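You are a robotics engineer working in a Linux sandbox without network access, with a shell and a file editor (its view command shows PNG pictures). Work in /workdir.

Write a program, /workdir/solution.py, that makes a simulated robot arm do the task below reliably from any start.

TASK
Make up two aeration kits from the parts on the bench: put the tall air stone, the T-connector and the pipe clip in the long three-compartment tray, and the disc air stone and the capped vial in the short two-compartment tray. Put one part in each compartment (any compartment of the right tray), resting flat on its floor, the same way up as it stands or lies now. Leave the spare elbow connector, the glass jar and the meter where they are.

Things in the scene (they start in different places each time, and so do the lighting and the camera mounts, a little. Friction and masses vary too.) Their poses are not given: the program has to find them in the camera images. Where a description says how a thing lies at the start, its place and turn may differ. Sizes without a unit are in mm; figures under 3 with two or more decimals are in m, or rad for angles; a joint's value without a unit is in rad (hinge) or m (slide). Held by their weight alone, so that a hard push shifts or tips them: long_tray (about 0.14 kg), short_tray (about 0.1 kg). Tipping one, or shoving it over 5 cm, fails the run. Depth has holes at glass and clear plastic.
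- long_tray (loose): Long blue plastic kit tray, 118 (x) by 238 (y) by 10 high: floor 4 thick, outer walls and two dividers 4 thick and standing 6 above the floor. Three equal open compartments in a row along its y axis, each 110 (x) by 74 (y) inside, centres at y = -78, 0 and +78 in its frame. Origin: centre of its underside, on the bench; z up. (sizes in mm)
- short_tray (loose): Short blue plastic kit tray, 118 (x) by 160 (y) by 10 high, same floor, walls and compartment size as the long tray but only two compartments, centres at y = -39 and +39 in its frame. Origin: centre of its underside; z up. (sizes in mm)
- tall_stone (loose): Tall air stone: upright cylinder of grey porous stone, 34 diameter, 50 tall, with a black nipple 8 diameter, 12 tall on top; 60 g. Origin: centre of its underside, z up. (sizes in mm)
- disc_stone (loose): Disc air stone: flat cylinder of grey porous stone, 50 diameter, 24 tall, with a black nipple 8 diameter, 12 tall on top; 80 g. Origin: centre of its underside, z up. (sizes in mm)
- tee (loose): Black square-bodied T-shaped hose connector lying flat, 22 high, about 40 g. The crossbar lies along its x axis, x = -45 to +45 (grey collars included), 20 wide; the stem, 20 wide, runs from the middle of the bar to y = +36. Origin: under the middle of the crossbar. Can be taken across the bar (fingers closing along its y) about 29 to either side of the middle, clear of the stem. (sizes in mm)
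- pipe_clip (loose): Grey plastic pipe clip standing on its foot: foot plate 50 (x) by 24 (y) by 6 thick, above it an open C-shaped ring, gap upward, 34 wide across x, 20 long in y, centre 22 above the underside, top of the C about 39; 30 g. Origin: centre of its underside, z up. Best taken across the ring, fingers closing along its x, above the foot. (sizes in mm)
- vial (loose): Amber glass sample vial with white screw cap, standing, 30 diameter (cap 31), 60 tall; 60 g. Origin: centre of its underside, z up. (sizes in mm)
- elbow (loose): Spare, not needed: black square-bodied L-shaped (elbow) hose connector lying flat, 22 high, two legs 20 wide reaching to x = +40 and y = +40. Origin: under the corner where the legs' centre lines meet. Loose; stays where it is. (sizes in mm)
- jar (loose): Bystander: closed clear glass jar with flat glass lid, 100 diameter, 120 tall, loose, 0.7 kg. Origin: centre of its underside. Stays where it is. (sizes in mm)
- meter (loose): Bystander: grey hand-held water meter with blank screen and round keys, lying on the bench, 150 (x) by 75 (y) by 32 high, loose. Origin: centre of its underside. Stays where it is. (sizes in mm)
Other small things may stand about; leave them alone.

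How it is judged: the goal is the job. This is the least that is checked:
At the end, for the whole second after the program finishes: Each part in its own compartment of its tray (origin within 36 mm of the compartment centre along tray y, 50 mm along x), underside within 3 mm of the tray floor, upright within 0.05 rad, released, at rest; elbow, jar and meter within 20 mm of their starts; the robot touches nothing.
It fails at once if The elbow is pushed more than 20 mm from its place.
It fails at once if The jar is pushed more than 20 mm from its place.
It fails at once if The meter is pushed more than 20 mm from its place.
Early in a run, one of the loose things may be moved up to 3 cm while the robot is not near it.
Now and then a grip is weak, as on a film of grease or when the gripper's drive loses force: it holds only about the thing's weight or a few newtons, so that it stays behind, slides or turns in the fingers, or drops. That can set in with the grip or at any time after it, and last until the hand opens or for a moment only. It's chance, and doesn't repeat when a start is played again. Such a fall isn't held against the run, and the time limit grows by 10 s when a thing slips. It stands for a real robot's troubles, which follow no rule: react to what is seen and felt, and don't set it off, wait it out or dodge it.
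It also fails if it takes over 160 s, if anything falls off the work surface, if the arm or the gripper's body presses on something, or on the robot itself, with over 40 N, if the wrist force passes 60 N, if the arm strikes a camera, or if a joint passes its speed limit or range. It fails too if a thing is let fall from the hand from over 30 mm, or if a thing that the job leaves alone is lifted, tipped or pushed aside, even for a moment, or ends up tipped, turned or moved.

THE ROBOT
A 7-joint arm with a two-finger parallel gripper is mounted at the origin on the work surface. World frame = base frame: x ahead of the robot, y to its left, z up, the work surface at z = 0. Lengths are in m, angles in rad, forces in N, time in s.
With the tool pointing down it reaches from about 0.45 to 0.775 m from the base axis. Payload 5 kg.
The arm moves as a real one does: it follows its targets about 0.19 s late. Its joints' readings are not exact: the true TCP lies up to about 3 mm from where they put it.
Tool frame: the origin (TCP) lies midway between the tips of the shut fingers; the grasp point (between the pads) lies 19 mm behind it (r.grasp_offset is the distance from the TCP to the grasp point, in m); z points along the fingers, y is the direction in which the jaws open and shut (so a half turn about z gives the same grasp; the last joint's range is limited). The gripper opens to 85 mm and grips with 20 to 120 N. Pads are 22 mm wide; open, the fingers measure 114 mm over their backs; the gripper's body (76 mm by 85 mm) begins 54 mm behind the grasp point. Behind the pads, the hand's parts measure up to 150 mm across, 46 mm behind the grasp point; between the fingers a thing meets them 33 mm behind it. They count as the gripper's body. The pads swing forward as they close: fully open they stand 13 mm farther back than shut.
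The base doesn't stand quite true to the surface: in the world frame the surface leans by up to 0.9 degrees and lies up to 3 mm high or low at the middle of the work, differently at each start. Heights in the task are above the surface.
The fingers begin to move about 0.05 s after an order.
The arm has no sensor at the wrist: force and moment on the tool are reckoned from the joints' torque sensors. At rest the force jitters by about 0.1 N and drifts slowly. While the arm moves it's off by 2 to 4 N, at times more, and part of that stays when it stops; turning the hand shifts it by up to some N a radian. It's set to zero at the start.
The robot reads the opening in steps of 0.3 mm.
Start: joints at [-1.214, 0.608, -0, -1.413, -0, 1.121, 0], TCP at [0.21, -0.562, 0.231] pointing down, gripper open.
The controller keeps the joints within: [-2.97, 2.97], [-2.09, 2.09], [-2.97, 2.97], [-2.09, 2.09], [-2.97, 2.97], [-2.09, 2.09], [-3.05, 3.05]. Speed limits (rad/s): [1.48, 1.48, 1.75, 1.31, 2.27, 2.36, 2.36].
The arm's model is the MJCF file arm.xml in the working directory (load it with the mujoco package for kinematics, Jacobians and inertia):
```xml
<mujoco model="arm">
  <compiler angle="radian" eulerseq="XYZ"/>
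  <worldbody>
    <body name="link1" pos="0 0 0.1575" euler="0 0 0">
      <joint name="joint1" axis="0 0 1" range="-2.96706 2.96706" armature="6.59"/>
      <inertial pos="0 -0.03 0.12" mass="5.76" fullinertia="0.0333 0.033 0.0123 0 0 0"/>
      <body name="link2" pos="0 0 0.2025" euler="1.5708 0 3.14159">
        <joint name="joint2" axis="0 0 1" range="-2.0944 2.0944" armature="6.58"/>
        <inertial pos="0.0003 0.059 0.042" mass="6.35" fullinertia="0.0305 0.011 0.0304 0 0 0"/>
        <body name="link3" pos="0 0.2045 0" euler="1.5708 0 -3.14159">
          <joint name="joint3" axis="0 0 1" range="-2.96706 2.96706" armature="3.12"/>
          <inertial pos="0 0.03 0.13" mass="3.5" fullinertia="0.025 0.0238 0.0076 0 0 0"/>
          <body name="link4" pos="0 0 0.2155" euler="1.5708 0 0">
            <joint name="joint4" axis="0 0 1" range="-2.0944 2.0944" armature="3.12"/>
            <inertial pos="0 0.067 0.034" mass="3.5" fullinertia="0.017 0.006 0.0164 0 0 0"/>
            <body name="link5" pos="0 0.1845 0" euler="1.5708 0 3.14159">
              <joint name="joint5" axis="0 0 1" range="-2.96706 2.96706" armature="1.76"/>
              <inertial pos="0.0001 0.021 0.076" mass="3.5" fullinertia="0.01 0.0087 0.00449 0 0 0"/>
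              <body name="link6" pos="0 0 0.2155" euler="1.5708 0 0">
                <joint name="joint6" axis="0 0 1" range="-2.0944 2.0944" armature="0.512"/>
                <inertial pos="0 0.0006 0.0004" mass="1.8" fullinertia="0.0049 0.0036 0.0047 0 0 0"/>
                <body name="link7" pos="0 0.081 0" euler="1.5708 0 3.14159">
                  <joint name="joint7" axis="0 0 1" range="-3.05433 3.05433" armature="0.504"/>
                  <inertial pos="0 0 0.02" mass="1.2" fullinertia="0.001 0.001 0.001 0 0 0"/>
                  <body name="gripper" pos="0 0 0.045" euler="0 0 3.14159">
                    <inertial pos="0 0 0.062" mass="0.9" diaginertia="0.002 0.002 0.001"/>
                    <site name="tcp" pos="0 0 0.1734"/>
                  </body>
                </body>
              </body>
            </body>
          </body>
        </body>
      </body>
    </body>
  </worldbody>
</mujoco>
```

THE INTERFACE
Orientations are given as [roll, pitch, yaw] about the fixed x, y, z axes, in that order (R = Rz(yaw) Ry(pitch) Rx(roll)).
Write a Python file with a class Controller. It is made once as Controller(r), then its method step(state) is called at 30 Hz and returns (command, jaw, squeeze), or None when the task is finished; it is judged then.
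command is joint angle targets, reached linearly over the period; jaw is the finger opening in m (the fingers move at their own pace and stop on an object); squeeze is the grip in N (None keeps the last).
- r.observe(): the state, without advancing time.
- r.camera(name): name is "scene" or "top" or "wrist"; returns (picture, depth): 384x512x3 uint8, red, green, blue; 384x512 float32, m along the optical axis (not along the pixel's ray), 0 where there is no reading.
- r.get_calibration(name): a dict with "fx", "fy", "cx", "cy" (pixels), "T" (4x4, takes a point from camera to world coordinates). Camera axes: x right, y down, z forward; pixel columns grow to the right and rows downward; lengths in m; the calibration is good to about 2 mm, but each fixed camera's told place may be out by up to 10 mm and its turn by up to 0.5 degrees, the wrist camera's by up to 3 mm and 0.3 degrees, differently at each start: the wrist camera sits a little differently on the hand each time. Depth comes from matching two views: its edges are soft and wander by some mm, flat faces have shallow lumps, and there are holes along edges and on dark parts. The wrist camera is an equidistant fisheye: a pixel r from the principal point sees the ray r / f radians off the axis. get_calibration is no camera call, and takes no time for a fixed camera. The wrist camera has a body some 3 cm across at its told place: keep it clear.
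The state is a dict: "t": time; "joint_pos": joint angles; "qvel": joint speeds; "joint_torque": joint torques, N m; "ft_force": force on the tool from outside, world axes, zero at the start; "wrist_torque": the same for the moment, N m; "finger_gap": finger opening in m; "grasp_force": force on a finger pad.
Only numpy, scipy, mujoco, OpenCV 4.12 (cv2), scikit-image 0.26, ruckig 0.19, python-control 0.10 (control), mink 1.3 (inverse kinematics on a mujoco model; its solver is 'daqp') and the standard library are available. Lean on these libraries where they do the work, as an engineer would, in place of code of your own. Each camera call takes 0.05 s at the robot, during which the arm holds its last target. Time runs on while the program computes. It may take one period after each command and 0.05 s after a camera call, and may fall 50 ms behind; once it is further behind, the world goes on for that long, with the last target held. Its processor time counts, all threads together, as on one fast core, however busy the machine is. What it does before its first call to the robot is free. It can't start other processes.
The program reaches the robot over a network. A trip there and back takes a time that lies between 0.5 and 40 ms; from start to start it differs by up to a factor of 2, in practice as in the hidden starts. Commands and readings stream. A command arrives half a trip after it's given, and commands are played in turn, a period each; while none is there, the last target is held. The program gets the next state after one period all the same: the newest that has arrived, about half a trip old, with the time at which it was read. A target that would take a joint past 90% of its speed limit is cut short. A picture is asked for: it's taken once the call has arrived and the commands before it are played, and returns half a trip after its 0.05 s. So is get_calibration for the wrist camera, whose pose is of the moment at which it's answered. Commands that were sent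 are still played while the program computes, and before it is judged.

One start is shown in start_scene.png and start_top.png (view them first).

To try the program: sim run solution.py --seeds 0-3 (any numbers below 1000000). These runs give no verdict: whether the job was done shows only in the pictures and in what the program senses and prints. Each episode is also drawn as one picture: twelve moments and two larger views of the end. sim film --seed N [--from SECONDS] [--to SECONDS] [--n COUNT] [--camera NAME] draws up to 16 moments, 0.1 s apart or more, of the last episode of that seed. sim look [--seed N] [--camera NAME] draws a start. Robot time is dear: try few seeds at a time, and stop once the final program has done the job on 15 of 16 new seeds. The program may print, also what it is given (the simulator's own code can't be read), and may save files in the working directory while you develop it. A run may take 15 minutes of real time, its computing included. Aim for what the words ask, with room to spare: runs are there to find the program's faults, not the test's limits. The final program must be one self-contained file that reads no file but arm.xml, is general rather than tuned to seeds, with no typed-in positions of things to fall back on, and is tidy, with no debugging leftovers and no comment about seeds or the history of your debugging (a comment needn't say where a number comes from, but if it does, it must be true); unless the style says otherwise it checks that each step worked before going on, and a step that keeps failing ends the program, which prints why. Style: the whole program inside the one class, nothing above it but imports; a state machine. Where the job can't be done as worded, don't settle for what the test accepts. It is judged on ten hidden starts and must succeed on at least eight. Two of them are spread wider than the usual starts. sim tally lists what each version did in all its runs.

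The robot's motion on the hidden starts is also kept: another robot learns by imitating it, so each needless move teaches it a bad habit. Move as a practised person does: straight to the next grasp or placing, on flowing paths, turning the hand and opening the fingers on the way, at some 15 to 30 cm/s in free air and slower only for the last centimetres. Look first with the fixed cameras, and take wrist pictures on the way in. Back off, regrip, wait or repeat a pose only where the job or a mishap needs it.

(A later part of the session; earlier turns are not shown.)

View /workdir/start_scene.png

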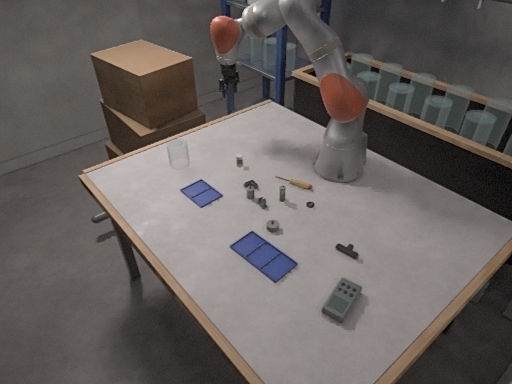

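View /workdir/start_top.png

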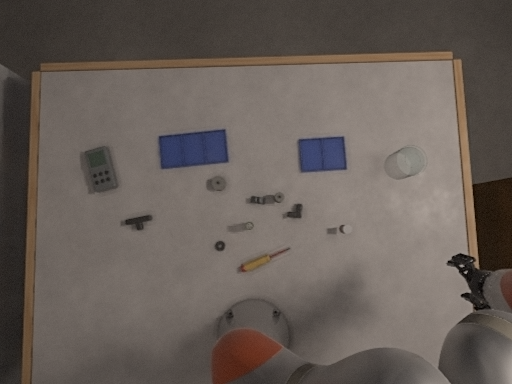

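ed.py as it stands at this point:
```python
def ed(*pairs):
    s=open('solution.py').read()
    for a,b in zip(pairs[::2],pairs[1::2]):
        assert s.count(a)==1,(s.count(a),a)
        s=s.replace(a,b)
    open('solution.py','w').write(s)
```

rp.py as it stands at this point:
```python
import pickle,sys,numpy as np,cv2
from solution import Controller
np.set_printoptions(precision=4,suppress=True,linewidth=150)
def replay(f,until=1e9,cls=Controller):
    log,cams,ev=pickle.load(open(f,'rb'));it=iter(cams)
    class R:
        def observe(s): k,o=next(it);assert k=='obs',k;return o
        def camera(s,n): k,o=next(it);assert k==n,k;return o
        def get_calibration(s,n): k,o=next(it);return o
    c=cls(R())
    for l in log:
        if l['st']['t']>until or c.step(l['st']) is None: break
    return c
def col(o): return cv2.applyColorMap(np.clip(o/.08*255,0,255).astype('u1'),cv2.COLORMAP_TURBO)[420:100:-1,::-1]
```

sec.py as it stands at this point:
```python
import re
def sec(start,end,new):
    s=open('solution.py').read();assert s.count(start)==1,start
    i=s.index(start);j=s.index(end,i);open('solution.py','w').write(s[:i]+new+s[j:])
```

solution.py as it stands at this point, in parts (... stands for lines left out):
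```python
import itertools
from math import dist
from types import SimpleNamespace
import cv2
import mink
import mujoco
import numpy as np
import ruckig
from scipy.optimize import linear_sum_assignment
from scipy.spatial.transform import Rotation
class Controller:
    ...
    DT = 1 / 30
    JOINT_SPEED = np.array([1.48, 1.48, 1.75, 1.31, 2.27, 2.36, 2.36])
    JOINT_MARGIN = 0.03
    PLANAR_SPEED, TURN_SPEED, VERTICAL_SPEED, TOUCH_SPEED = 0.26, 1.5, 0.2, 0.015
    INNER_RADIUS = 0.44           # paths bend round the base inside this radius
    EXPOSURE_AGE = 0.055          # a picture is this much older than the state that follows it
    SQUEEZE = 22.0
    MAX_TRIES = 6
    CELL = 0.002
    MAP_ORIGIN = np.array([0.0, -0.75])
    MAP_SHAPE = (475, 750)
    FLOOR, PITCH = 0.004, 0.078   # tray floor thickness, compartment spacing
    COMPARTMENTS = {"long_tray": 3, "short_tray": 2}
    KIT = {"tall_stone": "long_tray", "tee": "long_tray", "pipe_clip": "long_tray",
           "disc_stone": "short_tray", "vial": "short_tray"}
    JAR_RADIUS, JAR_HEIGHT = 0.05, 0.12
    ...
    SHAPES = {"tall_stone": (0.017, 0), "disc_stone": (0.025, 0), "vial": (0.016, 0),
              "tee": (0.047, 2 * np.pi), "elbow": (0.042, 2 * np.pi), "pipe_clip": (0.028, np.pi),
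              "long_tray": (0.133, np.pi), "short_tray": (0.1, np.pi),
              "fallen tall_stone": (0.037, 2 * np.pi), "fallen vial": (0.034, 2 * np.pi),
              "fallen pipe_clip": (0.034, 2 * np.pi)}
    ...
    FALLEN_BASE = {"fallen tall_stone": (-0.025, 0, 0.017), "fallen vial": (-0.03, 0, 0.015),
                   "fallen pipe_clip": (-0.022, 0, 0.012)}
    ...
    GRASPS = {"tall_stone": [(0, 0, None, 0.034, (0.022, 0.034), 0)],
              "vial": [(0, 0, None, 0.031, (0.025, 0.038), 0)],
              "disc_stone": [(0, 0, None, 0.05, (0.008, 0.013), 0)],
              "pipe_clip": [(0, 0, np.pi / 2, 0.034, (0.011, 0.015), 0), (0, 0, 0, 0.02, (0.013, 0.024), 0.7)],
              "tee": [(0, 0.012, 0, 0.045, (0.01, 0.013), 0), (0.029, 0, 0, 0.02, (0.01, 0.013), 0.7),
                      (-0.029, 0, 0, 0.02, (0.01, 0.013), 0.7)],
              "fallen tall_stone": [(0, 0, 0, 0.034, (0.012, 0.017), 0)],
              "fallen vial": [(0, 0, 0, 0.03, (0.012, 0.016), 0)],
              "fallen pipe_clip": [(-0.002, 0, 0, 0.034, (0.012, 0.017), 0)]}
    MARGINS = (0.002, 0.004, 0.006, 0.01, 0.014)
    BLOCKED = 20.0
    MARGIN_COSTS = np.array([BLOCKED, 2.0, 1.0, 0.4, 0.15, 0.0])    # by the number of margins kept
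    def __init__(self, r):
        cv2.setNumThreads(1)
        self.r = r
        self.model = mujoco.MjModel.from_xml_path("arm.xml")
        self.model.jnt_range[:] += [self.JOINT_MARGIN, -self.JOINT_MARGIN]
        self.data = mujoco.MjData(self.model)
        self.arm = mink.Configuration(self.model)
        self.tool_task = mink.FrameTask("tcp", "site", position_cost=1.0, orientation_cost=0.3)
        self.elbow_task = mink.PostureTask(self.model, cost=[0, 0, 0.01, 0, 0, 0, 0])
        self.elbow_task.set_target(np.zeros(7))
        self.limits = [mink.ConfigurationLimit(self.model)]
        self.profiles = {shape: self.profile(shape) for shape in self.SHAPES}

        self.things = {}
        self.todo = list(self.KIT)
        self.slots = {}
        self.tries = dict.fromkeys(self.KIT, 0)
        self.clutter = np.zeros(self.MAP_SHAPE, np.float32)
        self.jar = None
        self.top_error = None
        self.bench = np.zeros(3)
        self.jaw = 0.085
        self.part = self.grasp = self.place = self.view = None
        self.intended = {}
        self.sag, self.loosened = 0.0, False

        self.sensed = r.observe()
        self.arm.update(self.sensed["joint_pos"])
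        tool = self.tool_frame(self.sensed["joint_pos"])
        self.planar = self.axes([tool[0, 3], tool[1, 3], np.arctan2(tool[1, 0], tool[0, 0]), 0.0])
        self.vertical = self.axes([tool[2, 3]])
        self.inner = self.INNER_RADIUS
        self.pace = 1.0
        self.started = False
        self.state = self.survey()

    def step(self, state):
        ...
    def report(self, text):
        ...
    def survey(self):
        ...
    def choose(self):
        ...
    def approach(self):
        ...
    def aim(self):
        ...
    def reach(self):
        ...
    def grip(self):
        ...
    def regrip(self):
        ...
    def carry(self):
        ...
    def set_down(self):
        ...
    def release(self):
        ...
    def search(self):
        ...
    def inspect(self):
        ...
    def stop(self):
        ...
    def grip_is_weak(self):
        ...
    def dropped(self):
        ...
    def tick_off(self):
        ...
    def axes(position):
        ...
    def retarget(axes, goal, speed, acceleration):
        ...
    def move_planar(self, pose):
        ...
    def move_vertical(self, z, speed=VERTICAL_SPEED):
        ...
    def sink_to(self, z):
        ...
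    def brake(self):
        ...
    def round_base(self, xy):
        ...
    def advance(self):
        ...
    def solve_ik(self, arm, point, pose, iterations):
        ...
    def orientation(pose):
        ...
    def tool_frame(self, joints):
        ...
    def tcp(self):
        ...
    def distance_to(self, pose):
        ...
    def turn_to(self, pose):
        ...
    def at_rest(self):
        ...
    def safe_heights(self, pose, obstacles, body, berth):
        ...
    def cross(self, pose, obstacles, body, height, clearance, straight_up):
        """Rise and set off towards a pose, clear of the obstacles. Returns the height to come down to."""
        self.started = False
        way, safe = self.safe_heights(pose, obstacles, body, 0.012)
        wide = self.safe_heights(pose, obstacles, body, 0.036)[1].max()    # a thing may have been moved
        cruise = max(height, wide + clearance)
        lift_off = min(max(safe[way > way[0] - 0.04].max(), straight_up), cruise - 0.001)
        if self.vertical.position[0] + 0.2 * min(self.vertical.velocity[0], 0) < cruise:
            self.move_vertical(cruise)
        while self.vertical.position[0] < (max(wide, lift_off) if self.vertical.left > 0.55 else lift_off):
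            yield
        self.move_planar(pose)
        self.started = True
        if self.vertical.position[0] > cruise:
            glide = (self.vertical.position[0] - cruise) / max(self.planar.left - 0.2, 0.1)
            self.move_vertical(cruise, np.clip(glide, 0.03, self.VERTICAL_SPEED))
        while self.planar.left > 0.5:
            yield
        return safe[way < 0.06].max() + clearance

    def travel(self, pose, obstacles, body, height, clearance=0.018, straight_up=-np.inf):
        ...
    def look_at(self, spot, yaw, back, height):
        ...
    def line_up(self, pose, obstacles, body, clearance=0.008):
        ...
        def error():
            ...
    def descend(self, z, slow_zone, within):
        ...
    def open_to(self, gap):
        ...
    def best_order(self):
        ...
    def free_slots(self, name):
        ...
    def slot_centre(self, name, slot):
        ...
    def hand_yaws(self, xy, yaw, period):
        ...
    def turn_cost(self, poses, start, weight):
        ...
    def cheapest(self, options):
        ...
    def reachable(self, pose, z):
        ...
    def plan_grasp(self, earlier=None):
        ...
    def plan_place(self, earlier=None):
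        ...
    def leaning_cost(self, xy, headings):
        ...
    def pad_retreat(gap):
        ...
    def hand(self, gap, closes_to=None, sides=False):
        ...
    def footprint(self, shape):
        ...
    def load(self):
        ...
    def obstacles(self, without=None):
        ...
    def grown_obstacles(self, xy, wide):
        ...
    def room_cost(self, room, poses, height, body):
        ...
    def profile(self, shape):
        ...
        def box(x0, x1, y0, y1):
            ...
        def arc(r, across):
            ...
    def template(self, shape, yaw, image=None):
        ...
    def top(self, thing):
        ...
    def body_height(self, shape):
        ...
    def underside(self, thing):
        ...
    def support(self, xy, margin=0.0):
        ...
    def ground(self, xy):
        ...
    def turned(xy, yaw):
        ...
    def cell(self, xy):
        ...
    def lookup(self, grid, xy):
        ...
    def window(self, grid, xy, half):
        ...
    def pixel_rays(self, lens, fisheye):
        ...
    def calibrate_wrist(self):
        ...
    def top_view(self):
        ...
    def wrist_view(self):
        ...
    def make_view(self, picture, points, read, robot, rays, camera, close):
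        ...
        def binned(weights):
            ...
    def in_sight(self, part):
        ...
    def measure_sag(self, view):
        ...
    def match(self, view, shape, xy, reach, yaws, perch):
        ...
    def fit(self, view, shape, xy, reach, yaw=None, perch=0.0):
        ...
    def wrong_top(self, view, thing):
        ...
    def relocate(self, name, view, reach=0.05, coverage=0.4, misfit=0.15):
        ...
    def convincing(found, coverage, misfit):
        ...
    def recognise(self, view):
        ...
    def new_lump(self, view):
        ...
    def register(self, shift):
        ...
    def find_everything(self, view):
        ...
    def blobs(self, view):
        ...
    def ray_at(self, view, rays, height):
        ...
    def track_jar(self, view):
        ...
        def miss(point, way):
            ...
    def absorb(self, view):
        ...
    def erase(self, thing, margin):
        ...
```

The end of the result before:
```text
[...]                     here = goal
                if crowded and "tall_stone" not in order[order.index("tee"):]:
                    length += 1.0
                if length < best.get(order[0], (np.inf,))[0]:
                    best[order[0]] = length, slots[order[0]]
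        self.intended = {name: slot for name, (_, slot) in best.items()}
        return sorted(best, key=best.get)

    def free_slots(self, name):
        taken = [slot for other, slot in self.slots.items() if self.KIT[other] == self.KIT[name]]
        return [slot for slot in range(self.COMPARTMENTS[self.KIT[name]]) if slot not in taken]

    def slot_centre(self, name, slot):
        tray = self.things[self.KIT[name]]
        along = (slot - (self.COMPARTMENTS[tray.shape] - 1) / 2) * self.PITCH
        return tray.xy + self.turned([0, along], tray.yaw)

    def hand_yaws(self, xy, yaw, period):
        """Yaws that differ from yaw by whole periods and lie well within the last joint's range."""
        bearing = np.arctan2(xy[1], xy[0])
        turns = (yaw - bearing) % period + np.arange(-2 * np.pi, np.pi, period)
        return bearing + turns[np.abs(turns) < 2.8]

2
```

```bash
cd /workdir; awk 'length>120{print NR": "$0}' solution.py; python - <<'E'
from ed import ed
ed('''        self.top_error = None
        self.bench''','''        self.top_error = self.mount = self.wrist_rays = None
        self.bench''',
'''        self.started = False
        self.state''','''        self.started = False    # whether the hand has set off sideways on its present trip
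        self.state''',
'''        self.sag, self.loosened = 0.0, False
''','''        self.sag, self.loosened = 0.0, False    # the held part's slide, and whether the grip has eased since
''')
E
sed -n '620,$p' solution.py
```

```text
1087:         others = [thing.xy for name, thing in self.things.items() if name != self.part and name not in self.COMPARTMENTS]
1095:         return min(fits, key=lambda found: found.misfit + 2 * found.perch + 0.08 * (found.shape != self.part), default=None)

    def turn_cost(self, poses, start, weight):
        off_centre = poses[:, 2] - np.arctan2(poses[:, 1], poses[:, 0])
        return weight * np.abs(poses[:, 2] - start) + 0.04 * off_centre ** 2

    def cheapest(self, options):
        """The cheapest option. One with a tilted hand must also be shown to be within the arm's reach."""
        options.sort(key=lambda option: option.cost)
        for option in options[:20]:
            if option.pose[3] == 0 or self.reachable(option.pose, option.z):
                return option
            option.cost += self.BLOCKED
        return next((option for option in options if option.pose[3] == 0), options[0])

    def reachable(self, pose, z):
        """Whether the arm can follow the way to a pose, and down to z."""
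        arm, start = mink.Configuration(self.model, self.arm.q), self.planar.position
        for share in [*np.linspace(0.1, 1, 10), None]:
            way = pose if share is None else start + share * (pose - start)
            point = [*way[:2], z if share is None else z + 0.08]
            self.solve_ik(arm, point, way, 4)
            if np.linalg.norm(self.tool_frame(arm.q)[:3, 3] - point) > 0.001:
                return False
            if Rotation.from_matrix(self.orientation(way).T @ self.tool_frame(arm.q)[:3, :3]).magnitude() > 0.02:
                return False
        return True

    def plan_grasp(self, earlier=None):
        """The grasp with the best mix of room round the hand and little turning.

        A fallen part is taken with the hand leaning towards its top, so that a quarter turn stands it up.
        Where that cannot be done it is taken from above, to be laid in its compartment first.
        """
        part = self.things[self.part]
        fallen = part.shape in self.FALLEN_BASE
        room = self.grown_obstacles(part.xy, fallen)
        start = self.planar.position[2] if earlier is None else earlier.pose[2]
        options = []
        for (x, y, yaw, width, tips, extra), lean in itertools.product(self.GRASPS[part.shape],
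                                                                      (0.8, 0.65, 0.0) if fallen else (0.0,)):
            xy = part.xy + self.turned([x, y], part.yaw)
            yaws = self.hand_yaws(xy, start, np.pi / 12) if yaw is None else self.hand_yaws(xy, part.yaw + yaw, np.pi)
            poses = np.array([[*xy, each, lean and lean * np.cos(each - part.yaw)] for each in yaws])
            base = extra + self.turn_cost(poses, start, 0.15 if earlier is None else 0.8) + 3.0 * (fallen and not lean)
            for tip, (play, tight) in itertools.product(tips, ((0.022, 0.0), (0.013, 0.5))):
                height = self.underside(part) + tip - self.pad_retreat(width)
                costs = self.room_cost(room, poses, height, self.hand(width + play, width, sides=lean > 0))
                for pose, cost in zip(poses, costs + base + tight + 0.4 * (tip > tips[0])):
                    options.append(SimpleNamespace(cost=cost, pose=pose, z=self.ground(xy) + height, width=width,
                                                   opening=width + play))
        grasp = self.cheapest(options)

        # The shape in which the part will be set down, and that shape's frame as seen from the tool.
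        grasp.shape = self.part if grasp.pose[3] else part.shape
        axes = Rotation.from_euler("z", part.yaw).as_matrix()
        origin = np.array([*part.xy, self.ground(part.xy) + self.underside(part)])
        if grasp.pose[3]:
            origin, axes = origin + axes @ self.FALLEN_BASE[part.shape], axes[:, [1, 2, 0]]
        tool = self.orientation(grasp.pose)
        grasp.axes, grasp.origin = tool.T @ axes, tool.T @ (origin - [*grasp.pose[:2], grasp.z])
        return grasp

    def plan_place(self, earlier=None):
        """The compartment and hand pose for setting the held part down."""
        grasp, tray = self.grasp, self.things[self.KIT[self.part]]
        start = self.planar.position[2] if earlier is None else earlier.pose[2]
        wanted = self.intended[self.part] if earlier is None else earlier.slot
        tilt = grasp.pose[3] - np.sign(grasp.pose[3]) * np.pi / 2
        level = self.orientation([0, 0, 0, tilt])
        heading = level @ grasp.axes[:, 0]
        heading = np.arctan2(heading[1], heading[0])    # the part's yaw less the hand's
        middle = level @ (grasp.origin + grasp.axes @ [0, 0.012 * (self.part == "tee"), 0])
        opening, height = grasp.width + 0.012, self.FLOOR - middle[2]
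        options = []
        for slot in self.free_slots(self.part) if earlier is None else [wanted]:
            centre = self.slot_centre(self.part, slot)
            if self.part == "tee":
                yaws = self.hand_yaws(centre, tray.yaw - heading, np.pi)
            else:
                yaws = self.hand_yaws(centre, start, np.pi / 6 if tilt else np.pi / 12)
            poses = np.array([[*centre - self.turned(middle[:2], yaw), yaw, tilt] for yaw in yaws])
            body = self.hand(opening, grasp.width, sides=tilt != 0)
            costs = self.room_cost(self.grown_obstacles(centre, tilt != 0), poses, height, body)
            costs += self.turn_cost(poses, start, 0.15 if earlier is None else 0.8) + 0.8 * (slot != wanted)
            if grasp.shape in self.FALLEN_BASE:
                costs += self.leaning_cost(centre, yaws + heading)
            for pose, cost in zip(poses, costs):
                xy = pose[:2] + self.turned((level @ grasp.origin)[:2], pose[2])
                options.append(SimpleNamespace(cost=cost, pose=pose, z=self.ground(centre) + height, slot=slot,
                                               opening=opening, shape=grasp.shape, xy=xy, yaw=pose[2] + heading))
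        return self.cheapest(options)

    def leaning_cost(self, xy, headings):
        """How hard it will be to lean the hand over a part that is laid at xy with its top to each heading."""
        poses = np.array([[*xy, heading + np.pi, -0.8] for heading in headings])
        body = self.hand(self.grasp.opening, self.grasp.width, sides=True)
        room = self.room_cost(self.grown_obstacles(xy, True), poses, self.FLOOR + 0.016, body)
        wrist = np.hypot(*(xy + 0.215 * np.c_[np.cos(headings), np.sin(headings)]).T)
        return np.minimum(room, 4.0) + 40 * np.clip(np.abs(wrist - 0.58) - 0.1, 0, 0.15)

    @staticmethod
    def pad_retreat(gap):
        """How far the pads stand back from their shut position, as they swing on their links."""
        return 0.057 - np.sqrt(0.0572 ** 2 - (gap / 2 - 0.005) ** 2)

    def hand(self, gap, closes_to=None, sides=False):
        """Points, in the tool frame, on the forward faces of the hand's parts, and on their sides if asked."""
        inner = gap if closes_to is None else closes_to
        back, half = self.pad_retreat(inner), gap / 2
        eye_x, eye_y, eye_z = self.mount[:3, 3]
        # Extent in x, in y and behind the TCP, and the spacing of the points.
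        boxes = [(-0.02, 0.02, -0.066, 0.066, 0.066, 0.11, 0.008),
                 (-0.038, 0.038, -0.043, 0.043, 0.072, 0.15, 0.009),
                 (0.03, eye_x + 0.02, eye_y - 0.025, eye_y + 0.025, -eye_z - 0.02, -eye_z + 0.03, 0.012),
                 (-0.055, 0.055, -0.055, 0.055, 0.15, 0.21, 0.016)]
        if sides:
            boxes.append((-0.075, 0.075, -0.075, 0.075, 0.21, 0.38, 0.03))
        for side in (-1, 1):
            boxes += [(-0.011, 0.011, side * (inner / 2 + 0.002), side * (half + 0.0145), back, back + 0.042, 0.004),
                      (-0.018, 0.018, side * inner / 2, side * (half + 0.033), back + 0.042, 0.07, 0.008)]
        faces = []
        for *limits, spacing in boxes:
            xs, ys, depths = (np.linspace(a, b, int(abs(b - a) / spacing) + 2) for a, b in np.reshape(limits, (3, 2)))
            faces.append(np.meshgrid(xs, ys, -depths[:1]))
            if sides:
                faces.append(np.meshgrid(xs[[0, -1]], ys, -depths))
        return np.vstack([np.stack(face, -1).reshape(-1, 3) for face in faces])

    def footprint(self, shape):
        """Points on a shape's underside, in its own frame."""
        image = self.profiles[shape]
        xy = (np.argwhere(image[::3, ::3] > 0) * 3 - len(image) // 2) * 0.001
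        return np.c_[xy, np.zeros(len(xy))]

    def load(self):
        """Points, in the tool frame, on the hand and on the underside of the part in it."""
        grasp = self.grasp
        return np.vstack([self.hand(grasp.width, sides=grasp.pose[3] != 0),
                          self.footprint(grasp.shape) @ grasp.axes.T + grasp.origin])

    def obstacles(self, without=None):
        """Height map of everything on the bench."""
        heights = self.clutter.copy()
        for name, thing in self.things.items():
            if name != without:
                image = self.template(thing.shape, thing.yaw)
                window = self.window(heights, thing.xy, len(image) // 2)
                lift = 0 if name in self.COMPARTMENTS else self.underside(thing)
                np.maximum(window, np.where(image > 0.001, image + lift, 0), out=window)
        if self.jar is not None:
            centre = self.cell(self.jar)[::-1].tolist()
            cv2.circle(heights, centre, int((self.JAR_RADIUS + 0.008) / self.CELL), self.JAR_HEIGHT + 0.005, -1)
        return heights

    def grown_obstacles(self, xy, wide):
        """The obstacles round a place, grown by each of the margins."""
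        half = 170 if wide else 70
        i, j = self.cell(xy)
        near = np.pad(self.obstacles(self.part), half)[i:i + 2 * half + 1, j:j + 2 * half + 1]
        layers = []
        for margin in self.MARGINS:
            size = 2 * round(margin / self.CELL) + 1
            layer = cv2.dilate(near, cv2.getStructuringElement(cv2.MORPH_ELLIPSE, (size, size)))
            layers.append(np.where(layer > 0.001, layer + min(margin / 2, 0.003), 0.0))
        return self.cell(xy) - half, np.array(layers)

    def room_cost(self, room, poses, height, body):
        corner, layers = room
        points = body @ self.orientation(poses).transpose(0, 2, 1)
        cells = np.clip(self.cell(points[..., :2] + poses[:, None, :2]) - corner, 0, layers.shape[1] - 1)
        clear = (layers[:, cells[..., 0], cells[..., 1]] < points[..., 2] + height).all(2)
        return self.MARGIN_COSTS[clear.sum(0)]

    # ------------------------------------------------------------------ shapes and maps

    def profile(self, shape):
        """A shape's height seen from above, on a 1 mm grid in its own frame."""
        half = round(self.SHAPES[shape][0] * 1000) + 12
        x, y = np.mgrid[-half:half + 1, -half:half + 1]
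        radius = np.hypot(x, y)

        def box(x0, x1, y0, y1):
            return (x >= x0) & (x <= x1) & (y >= y0) & (y <= y1)

        def arc(r, across):
            return np.sqrt(np.maximum(r * r - across * across, 0))

        if shape in self.COMPARTMENTS:
            end = 39 * self.COMPARTMENTS[shape]
            wall = (abs(x) > 55) | (abs((y + end + 39) % 78 - 39) <= 2)
            height = box(-59, 59, -end - 2, end + 2) * (4 + 6 * wall)
        elif shape == "tall_stone":
            height = 50 * (radius <= 17) + 12 * (radius <= 4)
        elif shape == "disc_stone":
            height = 24 * (radius <= 25) + 12 * (radius <= 4)
        elif shape == "vial":
            height = 60 * (radius <= 15.5)
        elif shape == "tee":
            height = 22 * (box(-45, 45, -10, 10) | box(-10, 10, 0, 35))
        elif shape == "fallen tall_stone":
            height = box(-25, 25, -17, 17) * (17 + arc(17, y)) + box(26, 37, -4, 4) * (17 + arc(4, y))
        elif shape == "fallen vial":    # the glass as slim as the hole that it leaves in the depth
            height = (box(-20, 16, -11, 11) | box(16, 30, -15, 15)) * (15 + arc(15.5, y))
        elif shape == "fallen pipe_clip":
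            ring = (radius <= 17.5) & (radius >= 11.5) & ((x < 0) | (abs(y) > 4))
            height = np.maximum(21 * ring, 24 * box(-22, -16, -25, 25))
        elif shape == "elbow":
            height = 22 * (box(-10, 40, -10, 10) | box(-10, 10, -10, 40))
        else:
            ring = box(-17, 17, -10, 10) * np.where(abs(x) > 4, 22 + arc(17.5, x), 9)
            height = np.maximum(ring, 6 * box(-25, 25, -12, 12))
        return (height / 1000).astype(np.float32)

    def template(self, shape, yaw, image=None):
        """A shape's profile (or another image on the same grid), turned by yaw, on map cells."""
        image = self.profiles[shape] if image is None else image
        centre = len(image) // 2
        half = round(centre * 0.001 / self.CELL)
        warp = cv2.getRotationMatrix2D((centre, centre), np.degrees(yaw), 0.001 / self.CELL)
        warp[:, 2] += half - centre
        return cv2.warpAffine(image, warp, (2 * half + 1, 2 * half + 1))

    def top(self, thing):
        return self.ground(thing.xy) + self.underside(thing) + self.profiles[thing.shape].max()

    def body_height(self, shape):
        profile = self.profiles[shape]
        return np.median(profile[profile > 0.007])

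    def underside(self, thing):
        """Height over the bench of a part's underside. One that is perched on a tray's wall stands higher."""
        return self.support(thing.xy) + thing.perch

    def support(self, xy, margin=0.0):
        """Height over the bench of the tray floor, if there is one within margin of xy."""
        for name, count in self.COMPARTMENTS.items():
            tray = self.things.get(name)
            if tray and np.all(np.abs(self.turned(xy - tray.xy, -tray.yaw)) - margin < [0.059, count * self.PITCH / 2]):
                return self.FLOOR
        return 0.0

    def ground(self, xy):
        return xy[..., :2] @ self.bench[:2] + self.bench[2]

    @staticmethod
    def turned(xy, yaw):
        c, s = np.cos(yaw), np.sin(yaw)
        return np.asarray(xy) @ np.array([[c, s], [-s, c]])

    def cell(self, xy):
        return np.rint((xy - self.MAP_ORIGIN) / self.CELL).astype(int)

    def lookup(self, grid, xy):
        cells = np.clip(self.cell(xy), 0, np.array(self.MAP_SHAPE) - 1)
        return grid[cells[..., 0], cells[..., 1]]

    def window(self, grid, xy, half):
        i, j = np.clip(self.cell(xy), half, np.array(self.MAP_SHAPE) - half - 1)
        return grid[i - half:i + half + 1, j - half:j + half + 1]

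    # ------------------------------------------------------------------ cameras

    def pixel_rays(self, lens, fisheye):
        """For each pixel, the point at unit depth in the camera's frame."""
        v, u = np.mgrid[:384, :512]
        x, y = (u - lens["cx"]) / lens["fx"], (v - lens["cy"]) / lens["fy"]
        angle = np.hypot(x, y) + 1e-9
        stretch = np.tan(angle) / angle if fisheye else 1.0
        return np.dstack([x * stretch, y * stretch, np.ones_like(x)]).astype(np.float32)
< truncated lines 272-350 >
...None)
        known = weight > (0.08 if close else 0.18)
        weight = np.maximum(weight, 0.08)
        return SimpleNamespace(height=binned(height[valid]) / weight * known, blue=binned(blue[valid]) / weight,
                               known=known, bench=bench, close=close, holding=False, camera=camera, rays=rays,
                               holes=~read, robot=robot, shade=None if close else binned(green[valid]) / weight)

    def in_sight(self, part):
        """Whether the wrist camera has a near view of the part, past the fingers."""
        tool = self.tool_frame(self.sensed["joint_pos"])
        top = np.array([*part.xy, self.top(part), 1])
        x, y, z, _ = np.linalg.solve(tool, top)
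        eye_x, _, eye_z = self.mount[:3, 3]
        at_fingertips = eye_x + (x - self.SHAPES[part.shape][0] - 0.015 - eye_x) * eye_z / (eye_z - z)
        ahead = at_fingertips > -0.005 and np.hypot(x, y) < 0.08 and z < 0.13
        arrived = self.distance_to(self.grasp.pose) < 0.015 or self.at_rest()
        return self.turn_to(self.grasp.pose) < 0.5 and (ahead or arrived)

    def measure_sag(self, view):
        """How far the held part has slid down between the pads."""
        if len(view.between) < 50 or self.grasp.pose[3] != 0:
            return 0.0
        expected = self.grasp.origin[2] - self.profiles[self.grasp.shape].max()
        return np.clip(np.percentile(view.between[:, 2], 1) - expected, 0, -expected)

    # ------------------------------------------------------------------ finding things

    def match(self, view, shape, xy, reach, yaws, perch):
        """The best fit of a shape to the height map within reach of xy."""
        profile = self.profiles[shape]
        half = round(len(profile) // 2 * 0.001 / self.CELL)
        span = half + round(reach / self.CELL)
        centre = np.clip(self.cell(xy), span, np.array(self.MAP_SHAPE) - span - 1)
        height, blue, known = (self.window(grid, xy, span) for grid in (view.height, view.blue, view.known))
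        if shape in self.COMPARTMENTS:
            known = known & (height < 0.014) & ((blue > 0.3) | (height < 0.005))
            height, profile, doubt = height + 0.004 * blue, profile + 0.004 * (profile > 0), 0.0
        else:
            height = np.minimum(np.where(blue > 0.5, 0, height - self.support(xy) - perch), profile.max() + 0.02)
            height, doubt = np.maximum(height, 0), 0.1
        known = known.astype(np.float32)
        height = height.astype(np.float32) * known
        surround = cv2.dilate((profile > 0).astype(np.float32), cv2.getStructuringElement(cv2.MORPH_ELLIPSE, (19, 19)))
        profile = cv2.GaussianBlur(profile.astype(np.float32), (0, 0), 1.3 if view.close else 3.5)

        misfits, coverages = [], []
        for yaw in yaws:
            model = self.template(shape, yaw, profile)
            seen = cv2.matchTemplate(known, model * model, cv2.TM_CCORR)
            error = (cv2.matchTemplate(height * height, self.template(shape, yaw, surround), cv2.TM_CCORR)
                     - 2 * cv2.matchTemplate(height, model, cv2.TM_CCORR) + seen)
            whole = np.sum(model * model)
            coverages.append(seen / whole)
            misfits.append((error + 0.005 * whole) / (seen + 0.005 * whole) + doubt * (1 - seen / whole))
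        misfits = np.array(misfits)
        best = np.unravel_index(np.argmin(misfits), misfits.shape)
        fine = np.array(best, float)
        for axis, k in enumerate(best):    # a parabola through the neighbours finds the minimum between samples
            if 0 < k < misfits.shape[axis] - 1:
                low, mid, high = misfits[best[:axis] + (slice(k - 1, k + 2),) + best[axis + 1:]]
                fine[axis] += (low - high) / (2 * (low - 2 * mid + high) + 1e-12)
        return SimpleNamespace(shape=shape, xy=self.MAP_ORIGIN + (centre + fine[1:] + half - span) * self.CELL,
                               yaw=np.interp(fine[0], np.arange(len(yaws)), yaws),
                               perch=perch, misfit=misfits[best], coverage=coverages[best[0]][best[1:]])

    def fit(self, view, shape, xy, reach, yaw=None, perch=0.0):
        """Coarse to fine match, over all yaws unless one is expected."""
        period = self.SHAPES[shape][1]
        if not period:
            found = self.match(view, shape, xy, reach, [0.0], perch)
            found.misfit += 0 if shape == "disc_stone" else self.wrong_top(view, found)
            return found
        step = 0.08 if shape in self.COMPARTMENTS else np.pi / 12
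        yaws = np.arange(0, period, step) if yaw is None else yaw + step * np.arange(-2, 3)
        rough = self.match(view, shape, xy, reach, yaws, perch)
        found = self.match(view, shape, rough.xy, 0.006, rough.yaw + step / 4 * np.arange(-3, 4), perch)
        if shape == "fallen vial":    # only its cap shows in the depth, and marks where it ends
            cells = np.argwhere(self.window(view.height, found.xy, 25) > self.underside(found) + 0.022) - 25
            along, across = self.turned(cells * self.CELL, -found.yaw).T
            cap = along[(np.abs(across) < 0.01) & (np.abs(along - 0.015) < 0.025)]
            if len(cap):
                found.xy = found.xy + self.turned([np.median(cap) - 0.023, 0], found.yaw)
        return found

    def wrong_top(self, view, thing):
        """Extra misfit for a cylinder whose top has the wrong height or, seen from afar, the wrong shade."""
        top = self.window(view.known, thing.xy, 4)
        if not top.any():
            return 1.0
        height = np.median(self.window(view.height, thing.xy, 4)[top]) - self.underside(thing)
        misfit = (60 if view.close else 25) * max(0, abs(height - self.body_height(thing.shape)) - 0.003)
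        if not view.close and not self.support(thing.xy):
            shade = self.window(view.shade, thing.xy, 4)[top].mean() / np.median(self.window(view.shade, thing.xy, 22))
            misfit += max(0, 0.95 - shade if thing.shape == "vial" else shade - 0.85)
        return misfit

    def relocate(self, name, view, reach=0.05, coverage=0.4, misfit=0.15):
        """Update a thing's pose from a view, if it is recognised there."""
        thing = self.things[name]
        if not self.window(view.known, thing.xy, 20).any():
            return False
        found = self.fit(view, thing.shape, thing.xy, reach, thing.yaw, thing.perch)
        if not self.convincing(found, coverage, misfit) and name == self.part and self.SHAPES[thing.shape][1]:
            found = self.fit(view, thing.shape, thing.xy, reach, None, thing.perch)
        if not self.convincing(found, coverage, misfit):
            return False
        self.things[name] = found
        self.erase(found, 0.006)
        return True

    @staticmethod
    def convincing(found, coverage, misfit):
        if found.shape == "fallen vial":    # most of it must be a hole in the depth
            return found.misfit < 0.25 and 0.15 < found.coverage < 0.6
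        if "pipe_clip" in found.shape:    # a slanting view looks under its ring
            misfit += 0.07
        return found.misfit < misfit and found.coverage > coverage

    def recognise(self, view):
        """The part, standing or fallen, among the lumps in a view that are not other things."""
        others = [thing.xy for name, thing in self.things.items() if name != self.part and name not in self.COMPARTMENTS]
        shapes = [shape for shape in self.GRASPS if shape.endswith(self.part)]
        fits = []
        for (xy, top), shape in itertools.product(self.blobs(view), shapes):
            if min(dist(xy, other) for other in others) > 0.02 and 0.6 < top / self.profiles[shape].max() < 1.6:
                perches = (0.0, 0.006) if self.support(xy, 0.025) else (0.0,)
                fits += [self.fit(view, shape, xy, 0.034, None, perch) for perch in perches]
        fits = [found for found in fits if self.convincing(found, 0.5, 0.24)]
        return min(fits, key=lambda found: found.misfit + 2 * found.perch + 0.08 * (found.shape != self.part), default=None)

    def new_lump(self, view):
        """Where a view shows a lump that is not on the map, if anywhere."""
        mapped = cv2.dilate(self.obstacles(self.part), np.ones((15, 15)))
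        lumps = [(top - self.lookup(mapped, xy), tuple(xy)) for xy, top in self.blobs(view)
                 if top < 0.075 and self.window(view.known, xy, 20).mean() > 0.65]
        excess, xy = max(lumps, default=(0, None))
        return np.array(xy) if excess > 0.012 else None

    def register(self, shift):
        """Move what the top camera found by its error, as measured on the first part."""
        self.top_error = np.zeros(2)
        if np.linalg.norm(shift) < 0.022:    # more than that means that the part itself has moved
            self.top_error = shift
            for name, thing in self.things.items():
                if name != self.part:
                    thing.xy = thing.xy + shift
            self.clutter = np.roll(self.clutter, np.rint(shift / self.CELL).astype(int), (0, 1))
            if self.jar is not None:
                self.jar = self.jar + shift

    def find_everything(self, view):
        """Find trays, parts, jar and clutter in the top view. Returns the names not found."""
        _, labels, stats, _ = cv2.connectedComponentsWithStats((view.blue > 0.5).astype(np.uint8))
        for label in 1 + np.argsort(-stats[1:, cv2.CC_STAT_AREA])[:2]:
            centre, sides, angle = cv2.minAreaRect(np.argwhere(labels == label).astype(np.float32))
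            name = "long_tray" if max(sides) * self.CELL > 0.2 else "short_tray"
            yaw = np.radians(angle) + (np.pi / 2 if sides[0] > sides[1] else 0)
            if abs(min(sides) * self.CELL - 0.118) < 0.03:
                self.things[name] = self.fit(view, name, self.MAP_ORIGIN + np.array(centre) * self.CELL, 0.01, yaw)

        names, blobs = [*self.KIT, "elbow"], self.blobs(view)
        fits = [[self.fit(view, name, xy, 0.024) if 0.6 < top / self.profiles[name].max() < 1.4 else None
                 for xy, top in blobs] for name in names]
        misfits = np.array([[fit.misfit if fit else 1.0 for fit in row] for row in fits])
        for row, column in zip(*linear_sum_assignment(misfits)):
            if misfits[row, column] < 0.4:
                self.things[names[row]] = fits[row][column]

        glass = cv2.morphologyEx((view.holes & ~view.robot).astype(np.uint8), cv2.MORPH_OPEN, np.ones((21, 21)))
        _, _, stats, centres = cv2.connectedComponentsWithStats(glass)
        for label in 1 + np.argsort(-stats[1:, cv2.CC_STAT_AREA]):
            xy = self.ray_at(view, view.rays[int(centres[label, 1]), int(centres[label, 0])], self.JAR_HEIGHT / 2)
            if np.hypot(*xy) < 0.9 and self.window(view.known, xy, 60).mean() > 0.4:
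                self.jar = xy
                break
        self.absorb(view)
        return [name for name in [*self.COMPARTMENTS, *self.KIT] if name not in self.things]

    def blobs(self, view):
        """Place and height of each part-sized lump in or near the arm's reach."""
        raised = cv2.morphologyEx(((view.height > 0.012) & (view.blue < 0.5)).astype(np.uint8),
                                  cv2.MORPH_CLOSE, np.ones((3, 3)))
        count, labels, stats, _ = cv2.connectedComponentsWithStats(raised)
        lumps = []
        for label in range(1, count):
            area = stats[label, cv2.CC_STAT_AREA] * self.CELL ** 2
            if 0.0002 < area < 0.007:
                cells = np.argwhere(labels == label)
                groups = [np.arange(len(cells))]
                if area > 0.0033:    # more than one part: they stand too close to be told apart here
                    stop = (cv2.TERM_CRITERIA_MAX_ITER, 20, 0)
                    member = cv2.kmeans(cells.astype(np.float32), 2, None, stop, 3, cv2.KMEANS_PP_CENTERS)[1].ravel()
                    groups = [member == 0, member == 1]
                for group in groups:
                    xy = self.MAP_ORIGIN + cells[group].mean(0) * self.CELL
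                    if 0.36 < np.hypot(*xy) < 0.87:
                        lumps.append((xy, np.percentile(view.height[tuple(cells[group].T)], 95)))
        return lumps

    def ray_at(self, view, rays, height):
        """Where camera rays pass through a height above the bench."""
        eye, directions = view.camera[:3, 3], rays @ view.camera[:3, :3].T
        level = view.bench @ [eye[0], eye[1], 1] + height
        return eye[:2] + directions[..., :2] * (level - eye[2]) / np.minimum(directions[..., 2:], -1e-3)

    def track_jar(self, view):
        """Shift the jar to where its outline best matches the hole that it leaves in the depth."""
        grid = np.s_[::8, ::8] if view.close else np.s_[::2, ::2]
        free = ~view.robot[grid]
        low, high = (self.ray_at(view, view.rays[grid][free], z) - self.jar for z in (0, self.JAR_HEIGHT))
        way = high - low

        def miss(point, way):
            along = np.clip((point * way).sum(-1) / ((way * way).sum(-1) + 1e-9), 0, 1)
            return np.linalg.norm(point - along[..., None] * way, axis=-1)

        near = miss(-low, way) < self.JAR_RADIUS + 0.045
        low, way, holes = low[near], way[near], view.holes[grid][free][near]
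        for step in (0.012, 0.004):
            shifts = step * np.mgrid[-3:4, -3:4].reshape(2, -1).T
            wrong = ((miss(shifts[:, None] - low, way) < self.JAR_RADIUS) != holes).sum(1)
            shift = shifts[np.argmin(wrong + 400 * np.linalg.norm(shifts, axis=1))]
            self.jar, low = self.jar + shift, low - shift

    def absorb(self, view):
        """Take over from a view whatever stands on the bench that is not a known thing."""
        raised = (view.height > (0.006 if view.close else 0.012)) & (view.blue < 0.2)
        raised = cv2.morphologyEx(raised.astype(np.uint8), cv2.MORPH_OPEN, np.ones((2, 2))) > 0
        trusted = np.full(self.MAP_SHAPE, not view.close, np.uint8)
        cv2.circle(trusted, self.cell(view.camera[:2, 3])[::-1].tolist(), round(0.2 / self.CELL), 1, -1)
        if view.holding:
            cv2.circle(trusted, self.cell(view.tool[:2, 3])[::-1].tolist(), round(0.08 / self.CELL), 0, -1)
        np.copyto(self.clutter, view.height * raised, where=view.known & (trusted > 0))
        if not view.close:    # depth from afar has holes along the edges
            self.clutter = cv2.dilate(self.clutter, np.ones((3, 3)))
        for thing in self.things.values():
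            self.erase(thing, 0.008 if view.close else 0.016)
        if self.jar is not None:
            self.track_jar(view)

    def erase(self, thing, margin):
        size = 2 * round(margin / self.CELL) + 1
        if thing.shape not in self.COMPARTMENTS:
            footprint = cv2.dilate(np.pad(self.template(thing.shape, thing.yaw), 4), np.ones((size, size))) > 0
            self.window(self.clutter, thing.xy, len(footprint) // 2)[footprint] = 0
```

```bash
cd /workdir; python - <<'E'
from ed import ed
ed('''        others = [thing.xy for name, thing in self.things.items() if name != self.part and name not in self.COMPARTMENTS]
''','''        others = [thing.xy for name, thing in self.things.items() if name not in (self.part, *self.COMPARTMENTS)]
''','''        return min(fits, key=lambda found: found.misfit + 2 * found.perch + 0.08 * (found.shape != self.part), default=None)''',
'''        return min(fits, key=lambda fit: fit.misfit + 2 * fit.perch + 0.08 * (fit.shape != self.part), default=None)''')
E
cat > st.py <<'E'
from rp import *
import glob
seen=set()
class C(Controller):
    def find_everything(s,v):
        m=super().find_everything(v);key=tuple(np.round(s.things['tee'].xy,2))
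        if key in seen: return m
        seen.add(key);out=''
        for xy,top in s.blobs(v):
            if top>.056:
                a=s.match(v,'vial',xy,.024,[0.],0.);k=s.window(v.known,a.xy,4)
                h=np.median(s.window(v.height,a.xy,4)[k]);sh=s.window(v.shade,a.xy,4)[k].mean()/np.median(s.window(v.shade,a.xy,22))
                out+=' | %s %s ssd %.3f h %.1f sh %.2f tot %.3f'%('V' if np.linalg.norm(a.xy-s.things['vial'].xy)<.01 else 'x',np.round(a.xy,2),a.misfit,h*1e3,sh,s.fit(v,'vial',xy,.024).misfit)
        print('%.2f'%max(t.misfit for t in s.things.values()),m,s.jar is None,out);return m
for f in sorted(glob.glob('data/r*.pkl')): replay(f,0.01,C)
E
python st.py
```

```text
0.07 [] False  | V [0.45 0.31] ssd 0.072 h 57.5 sh 1.10 tot 0.072
0.07 [] False  | x [0.36 0.01] ssd 0.055 h 61.1 sh 0.80 tot 0.203 | V [ 0.46 -0.  ] ssd 0.020 h 56.4 sh 1.01 tot 0.036
0.11 [] False  | x [ 0.37 -0.  ] ssd 0.053 h 59.7 sh 0.89 tot 0.115 | V [ 0.5 -0.2] ssd 0.074 h 58.6 sh 1.10 tot 0.074
0.09 [] False  | x [0.36 0.  ] ssd 0.058 h 59.4 sh 0.85 tot 0.158 | V [0.51 0.16] ssd 0.071 h 60.2 sh 1.16 tot 0.071
0.08 [] False  | V [ 0.55 -0.05] ssd 0.052 h 58.0 sh 1.02 tot 0.052
0.13 [] False  | V [0.4 0.3] ssd 0.131 h 59.2 sh 1.04 tot 0.131
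0.08 [] False  | V [ 0.51 -0.15] ssd 0.053 h 56.0 sh 1.03 tot 0.078
0.09 [] False  | V [ 0.39 -0.29] ssd 0.058 h 58.8 sh 1.00 tot 0.058
0.07 [] False  | V [ 0.36 -0.23] ssd 0.069 h 58.4 sh 1.00 tot 0.069 | x [ 0.37 -0.  ] ssd 0.031 h 61.5 sh 0.76 tot 0.217
0.07 [] False  | V [ 0.44 -0.03] ssd 0.029 h 57.3 sh 1.04 tot 0.029
0.06 [] False  | x [0.37 0.  ] ssd 0.052 h 61.1 sh 0.90 tot 0.097 | V [0.46 0.22] ssd 0.057 h 58.5 sh 1.09 tot 0.057
0.07 [] False  | x [0.37 0.01] ssd 0.025 h 63.3 sh 0.90 tot 0.082 | V [0.53 0.02] ssd 0.060 h 56.6 sh 1.11 tot 0.070
0.07 [] False  | x [0.38 0.01] ssd 0.038 h 62.8 sh 0.85 tot 0.136 | V [0.54 0.  ] ssd 0.053 h 58.0 sh 1.04 tot 0.053
0.07 [] False  | V [0.41 0.17] ssd 0.068 h 60.5 sh 1.12 tot 0.068
0.08 [] False  | x [0.37 0.01] ssd 0.089 h 59.2 sh 0.80 tot 0.243 | V [0.56 0.03] ssd 0.084 h 59.0 sh 1.01 tot 0.084
0.09 [] False  | V [ 0.42 -0.04] ssd 0.036 h 58.6 sh 1.03 tot 0.036
0.08 [] False  | V [0.32 0.32] ssd 0.080 h 57.6 sh 1.10 tot 0.080 | x [ 0.36 -0.  ] ssd 0.054 h 60.1 sh 0.87 tot 0.135
0.09 [] False  | V [ 0.44 -0.25] ssd 0.090 h 59.9 sh 1.00 tot 0.090
```

```bash
cd /workdir; cat > st2.py <<'E'
from rp import *
import glob
seen=set()
class C(Controller):
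    def find_everything(s,v):
        m=super().find_everything(v);key=tuple(np.round(s.things['tee'].xy,2));s.new=key not in seen
        if key in seen: return m
        seen.add(key);out=''
        for xy,top in s.blobs(v):
            if top>.056:
                a=s.match(v,'vial',xy,.024,[0.],0.);k=s.window(v.known,a.xy,2);k4=s.window(v.known,a.xy,4)
                h=np.median(s.window(v.height,a.xy,2)[k]);sh=np.percentile(s.window(v.shade,a.xy,4)[k4],[10,25,50])/np.median(s.window(v.shade,a.xy,22))
                out+=' | %s h %.1f top %.1f sh %s'%('V' if np.linalg.norm(a.xy-s.things['vial'].xy)<.01 else 'x',h*1e3,top*1e3,sh.round(2))
        print(out);return m
for f in sorted(glob.glob('data/r*.pkl')):
    c=replay(f,0.01,C)
    if not c.new: continue
    log,cams,_=pickle.load(open(f,'rb'))
    for k in range(8,len(cams)-1):
        if cams[k][0]!='wrist': continue
        it=iter(cams[k-1:k+2])
        class R:
            def observe(s): return next(it)[1]
            def camera(s,n): return next(it)[1]
        c.r=R();v=c.wrist_view()
        for xy,top in c.blobs(v):
            if top>.056 and np.linalg.norm(xy-[.365,0])<.03:
                a=c.fit(v,'vial',xy,.03);print('      decoy close: top %.1f misfit %.2f cov %.2f'%(top*1e3,a.misfit,a.coverage))
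E
python st2.py
```

```text
 | V h 58.7 top 59.5 sh [1.09 1.09 1.1 ]
 | x h 67.0 top 67.4 sh [0.7  0.73 0.82] | V h 57.8 top 57.8 sh [0.99 1.   1.01]
      decoy close: top 69.8 misfit 0.50 cov 0.86
      decoy close: top 70.1 misfit 0.63 cov 0.69
 | x h 66.6 top 66.7 sh [0.77 0.82 0.89] | V h 59.6 top 59.8 sh [1.09 1.1  1.1 ]
      decoy close: top 69.8 misfit 0.49 cov 0.93
      decoy close: top 70.0 misfit 0.47 cov 0.61
 | x h 66.1 top 66.3 sh [0.75 0.79 0.85] | V h 61.7 top 61.5 sh [1.15 1.15 1.16]
      decoy close: top 70.1 misfit 0.64 cov 0.78
      decoy close: top 69.8 misfit 0.56 cov 0.71
 | V h 59.7 top 60.3 sh [1.01 1.02 1.03]
 | V h 60.1 top 60.1 sh [1.04 1.04 1.04]
 | V h 57.6 top 58.9 sh [1.03 1.03 1.04]
 | V h 60.7 top 60.6 sh [0.99 0.99 1.  ]
 | V h 59.8 top 59.8 sh [0.99 1.   1.  ] | x h 67.3 top 67.3 sh [0.7  0.72 0.76]
      decoy close: top 70.1 misfit 0.63 cov 0.75
 | V h 59.1 top 59.0 sh [1.03 1.03 1.04]
 | x h 68.2 top 68.2 sh [0.74 0.85 0.9 ] | V h 59.7 top 60.2 sh [1.08 1.09 1.09]
      decoy close: top 69.9 misfit 0.54 cov 0.96
      decoy close: top 70.0 misfit 0.54 cov 0.88
 | x h 67.6 top 67.7 sh [0.84 0.86 0.88] | V h 59.9 top 60.0 sh [1.1  1.11 1.11]
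      decoy close: top 69.3 misfit 0.32 cov 0.59
      decoy close: top 69.5 misfit 0.52 cov 0.92
 | x h 67.4 top 67.4 sh [0.73 0.79 0.85] | V h 59.4 top 59.4 sh [1.03 1.03 1.04]
      decoy close: top 69.7 misfit 0.59 cov 0.92
      decoy close: top 69.6 misfit 0.51 cov 0.85
 | V h 62.1 top 61.9 sh [1.11 1.11 1.13]
 | x h 66.7 top 67.0 sh [0.71 0.75 0.79] | V h 60.8 top 60.6 sh [1.   1.01 1.01]
      decoy close: top 69.4 misfit 0.10 cov 0.36
 | V h 60.9 top 61.1 sh [1.02 1.03 1.03]
 | V h 59.1 top 59.5 sh [1.09 1.09 1.1 ] | x h 65.1 top 65.1 sh [0.79 0.82 0.86]
      decoy close: top 69.9 misfit 0.63 cov 0.74
      decoy close: top 69.9 misfit 0.60 cov 0.89
      decoy close: top 70.2 misfit 0.56 cov 0.75
      decoy close: top 70.1 misfit 0.64 cov 0.81
 | V h 60.5 top 60.9 sh [0.99 1.   1.  ]
      decoy close: top 58.1 misfit 1.43 cov 0.48
      decoy close: top 69.8 misfit 0.63 cov 0.88
      decoy close: top 69.7 misfit 0.50 cov 0.47
      decoy close: top 69.8 misfit 0.53 cov 0.43
      decoy close: top 69.5 misfit 0.53 cov 0.33
      decoy close: top 69.8 misfit 0.55 cov 0.86
```

```bash
cd /workdir; python - <<'E'
from sec import sec
sec('        top = self.window(view.known, thing.xy, 4)\n','    def relocate','''        half = 4 if view.close else 2
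        top = self.window(view.known, thing.xy, half)
        if not top.any():
            return 1.0
        height = np.median(self.window(view.height, thing.xy, half)[top]) - self.underside(thing)
        misfit = (60 if view.close else 30) * max(0, abs(height - self.body_height(thing.shape)) - 0.003)
        if not view.close and not self.support(thing.xy):
            # The vial's cap is evenly white, at least as light as the bench; the stone is grey.
            shades = self.window(view.shade, thing.xy, 4)[self.window(view.known, thing.xy, 4)]
            shade = np.percentile(shades, 20) / np.median(self.window(view.shade, thing.xy, 22))
            misfit += 1.5 * max(0, 0.95 - shade if thing.shape == "vial" else shade - 0.85)
        return misfit

''')
E
python st.py | sed 's/ssd[^t]*//g'; sim run solution.py --seeds 100-107
```

```text
0.07 [] False  | V [0.45 0.31] tot 0.072
0.07 [] False  | x [0.36 0.01] tot 0.530 | V [ 0.46 -0.  ] tot 0.020
0.11 [] False  | x [ 0.37 -0.  ] tot 0.381 | V [ 0.5 -0.2] tot 0.074
0.11 [] False  | x [0.36 0.  ] tot 0.406 | V [0.51 0.16] tot 0.071
0.08 [] False  | V [ 0.55 -0.05] tot 0.052
0.13 [] False  | V [0.4 0.3] tot 0.131
0.08 [] False  | V [ 0.51 -0.15] tot 0.053
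0.17 [] False  | V [ 0.39 -0.29] tot 0.058
0.07 [] False  | V [ 0.36 -0.23] tot 0.069 | x [ 0.37 -0.  ] tot 0.517
0.11 [] False  | V [ 0.44 -0.03] tot 0.029
0.06 [] False  | x [0.37 0.  ] tot 0.398 | V [0.46 0.22] tot 0.057
0.06 [] False  | x [0.37 0.01] tot 0.309 | V [0.53 0.02] tot 0.060
0.11 [] False  | x [0.38 0.01] tot 0.439 | V [0.54 0.  ] tot 0.053
0.07 [] False  | V [0.41 0.17] tot 0.068
0.13 [] False  | x [0.37 0.01] tot 0.515 | V [0.56 0.03] tot 0.084
0.09 [] False  | V [ 0.42 -0.04] tot 0.036
0.08 [] False  | V [0.32 0.32] tot 0.080 | x [ 0.36 -0.  ] tot 0.334
0.09 [] False  | V [ 0.44 -0.25] tot 0.090
seed 100: ran (38.89 s, 0.38 s of it while the program computed)
  peaks (forces smoothed over 0.04 s; joint_speed as a share of its limit): {'wrist_N': 15.67, 'joint_speed': 0.74}
  printed:
      8.24 s  pipe_clip placed
     15.22 s  vial placed
     21.68 s  disc_stone placed
     29.68 s  tall_stone placed
     36.53 s  tee placed
     37.23 s  both kits are complete
seed 101: ran (44.33 s, 0.5 s of it while the program computed)
  peaks (forces smoothed over 0.04 s; joint_speed as a share of its limit): {'wrist_N': 25.38, 'joint_speed': 0.71}
  printed:
      7.99 s  vial placed
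     10.88 s  the grip on tall_stone is weak
     16.73 s  tall_stone placed
     23.71 s  tee is not standing where it was put
     29.09 s  tee placed
     35.44 s  pipe_clip placed
     42.09 s  disc_stone placed
     42.69 s  both kits are complete
seed 102: ran (41.36 s, 0.32 s of it while the program computed)
  peaks (forces smoothed over 0.04 s; joint_speed as a share of its limit): {'wrist_N': 14.55, 'joint_speed': 0.68}
  printed:
      8.72 s  disc_stone placed
     18.11 s  tall_stone placed
     24.99 s  vial placed
     32.71 s  pipe_clip placed
     39.02 s  tee placed
     39.73 s  both kits are complete
seed 103: ran (38.86 s, 0.34 s of it while the program computed)
  peaks (forces smoothed over 0.04 s; joint_speed as a share of its limit): {'wrist_N': 13.14, 'joint_speed': 0.69}
  printed:
      8.53 s  vial placed
     16.31 s  tee placed
     22.59 s  pipe_clip placed
     30.03 s  disc_stone placed
     36.68 s  tall_stone placed
     37.22 s  both kits are complete
seed 104: ran (37.75 s, 0.39 s of it while the program computed)
  peaks (forces smoothed over 0.04 s; joint_speed as a share of its limit): {'wrist_N': 15.06, 'joint_speed': 0.72}
  printed:
      9.12 s  disc_stone placed
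     15.17 s  vial placed
     23.02 s  tall_stone placed
     29.60 s  tee placed
     35.54 s  pipe_clip placed
     36.14 s  both kits are complete
seed 105: ran (39.15 s, 0.36 s of it while the program computed)
  peaks (forces smoothed over 0.04 s; joint_speed as a share of its limit): {'wrist_N': 14.4, 'joint_speed': 0.71}
  printed:
     10.00 s  vial placed
     17.12 s  tall_stone placed
     23.75 s  tee placed
     30.68 s  pipe_clip placed
     36.93 s  disc_stone placed
     37.53 s  both kits are complete
seed 106: ran (35.12 s, 0.42 s of it while the program computed)
  peaks (forces smoothed over 0.04 s; joint_speed as a share of its limit): {'wrist_N': 18.25, 'joint_speed': 0.74}
  printed:
      8.21 s  disc_stone placed
     14.71 s  vial placed
     20.84 s  pipe_clip placed
     26.98 s  tee placed
     33.01 s  tall_stone placed
     33.51 s  both kits are complete
seed 107: ran (37.92 s, 0.4 s of it while the program computed)
  peaks (forces smoothed over 0.04 s; joint_speed as a share of its limit): {'wrist_N': 13.73, 'joint_speed': 0.73}
  printed:
      8.35 s  tall_stone placed
     15.18 s  tee placed
     22.19 s  pipe_clip placed
     29.01 s  disc_stone placed
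     35.70 s  vial placed
     36.23 s  both kits are complete
seed 100 drawn, picture: /workdir/pics/film_45_100.png
seed 101 drawn, picture: /workdir/pics/film_45_101.png
seed 102 drawn, picture: /workdir/pics/film_45_102.png
seed 103 drawn, picture: /workdir/pics/film_45_103.png
seed 104 drawn, picture: /workdir/pics/film_45_104.png
seed 105 drawn, picture: /workdir/pics/film_45_105.png
seed 106 drawn, picture: /workdir/pics/film_45_106.png
seed 107 drawn, picture: /workdir/pics/film_45_107.png
8 run
```

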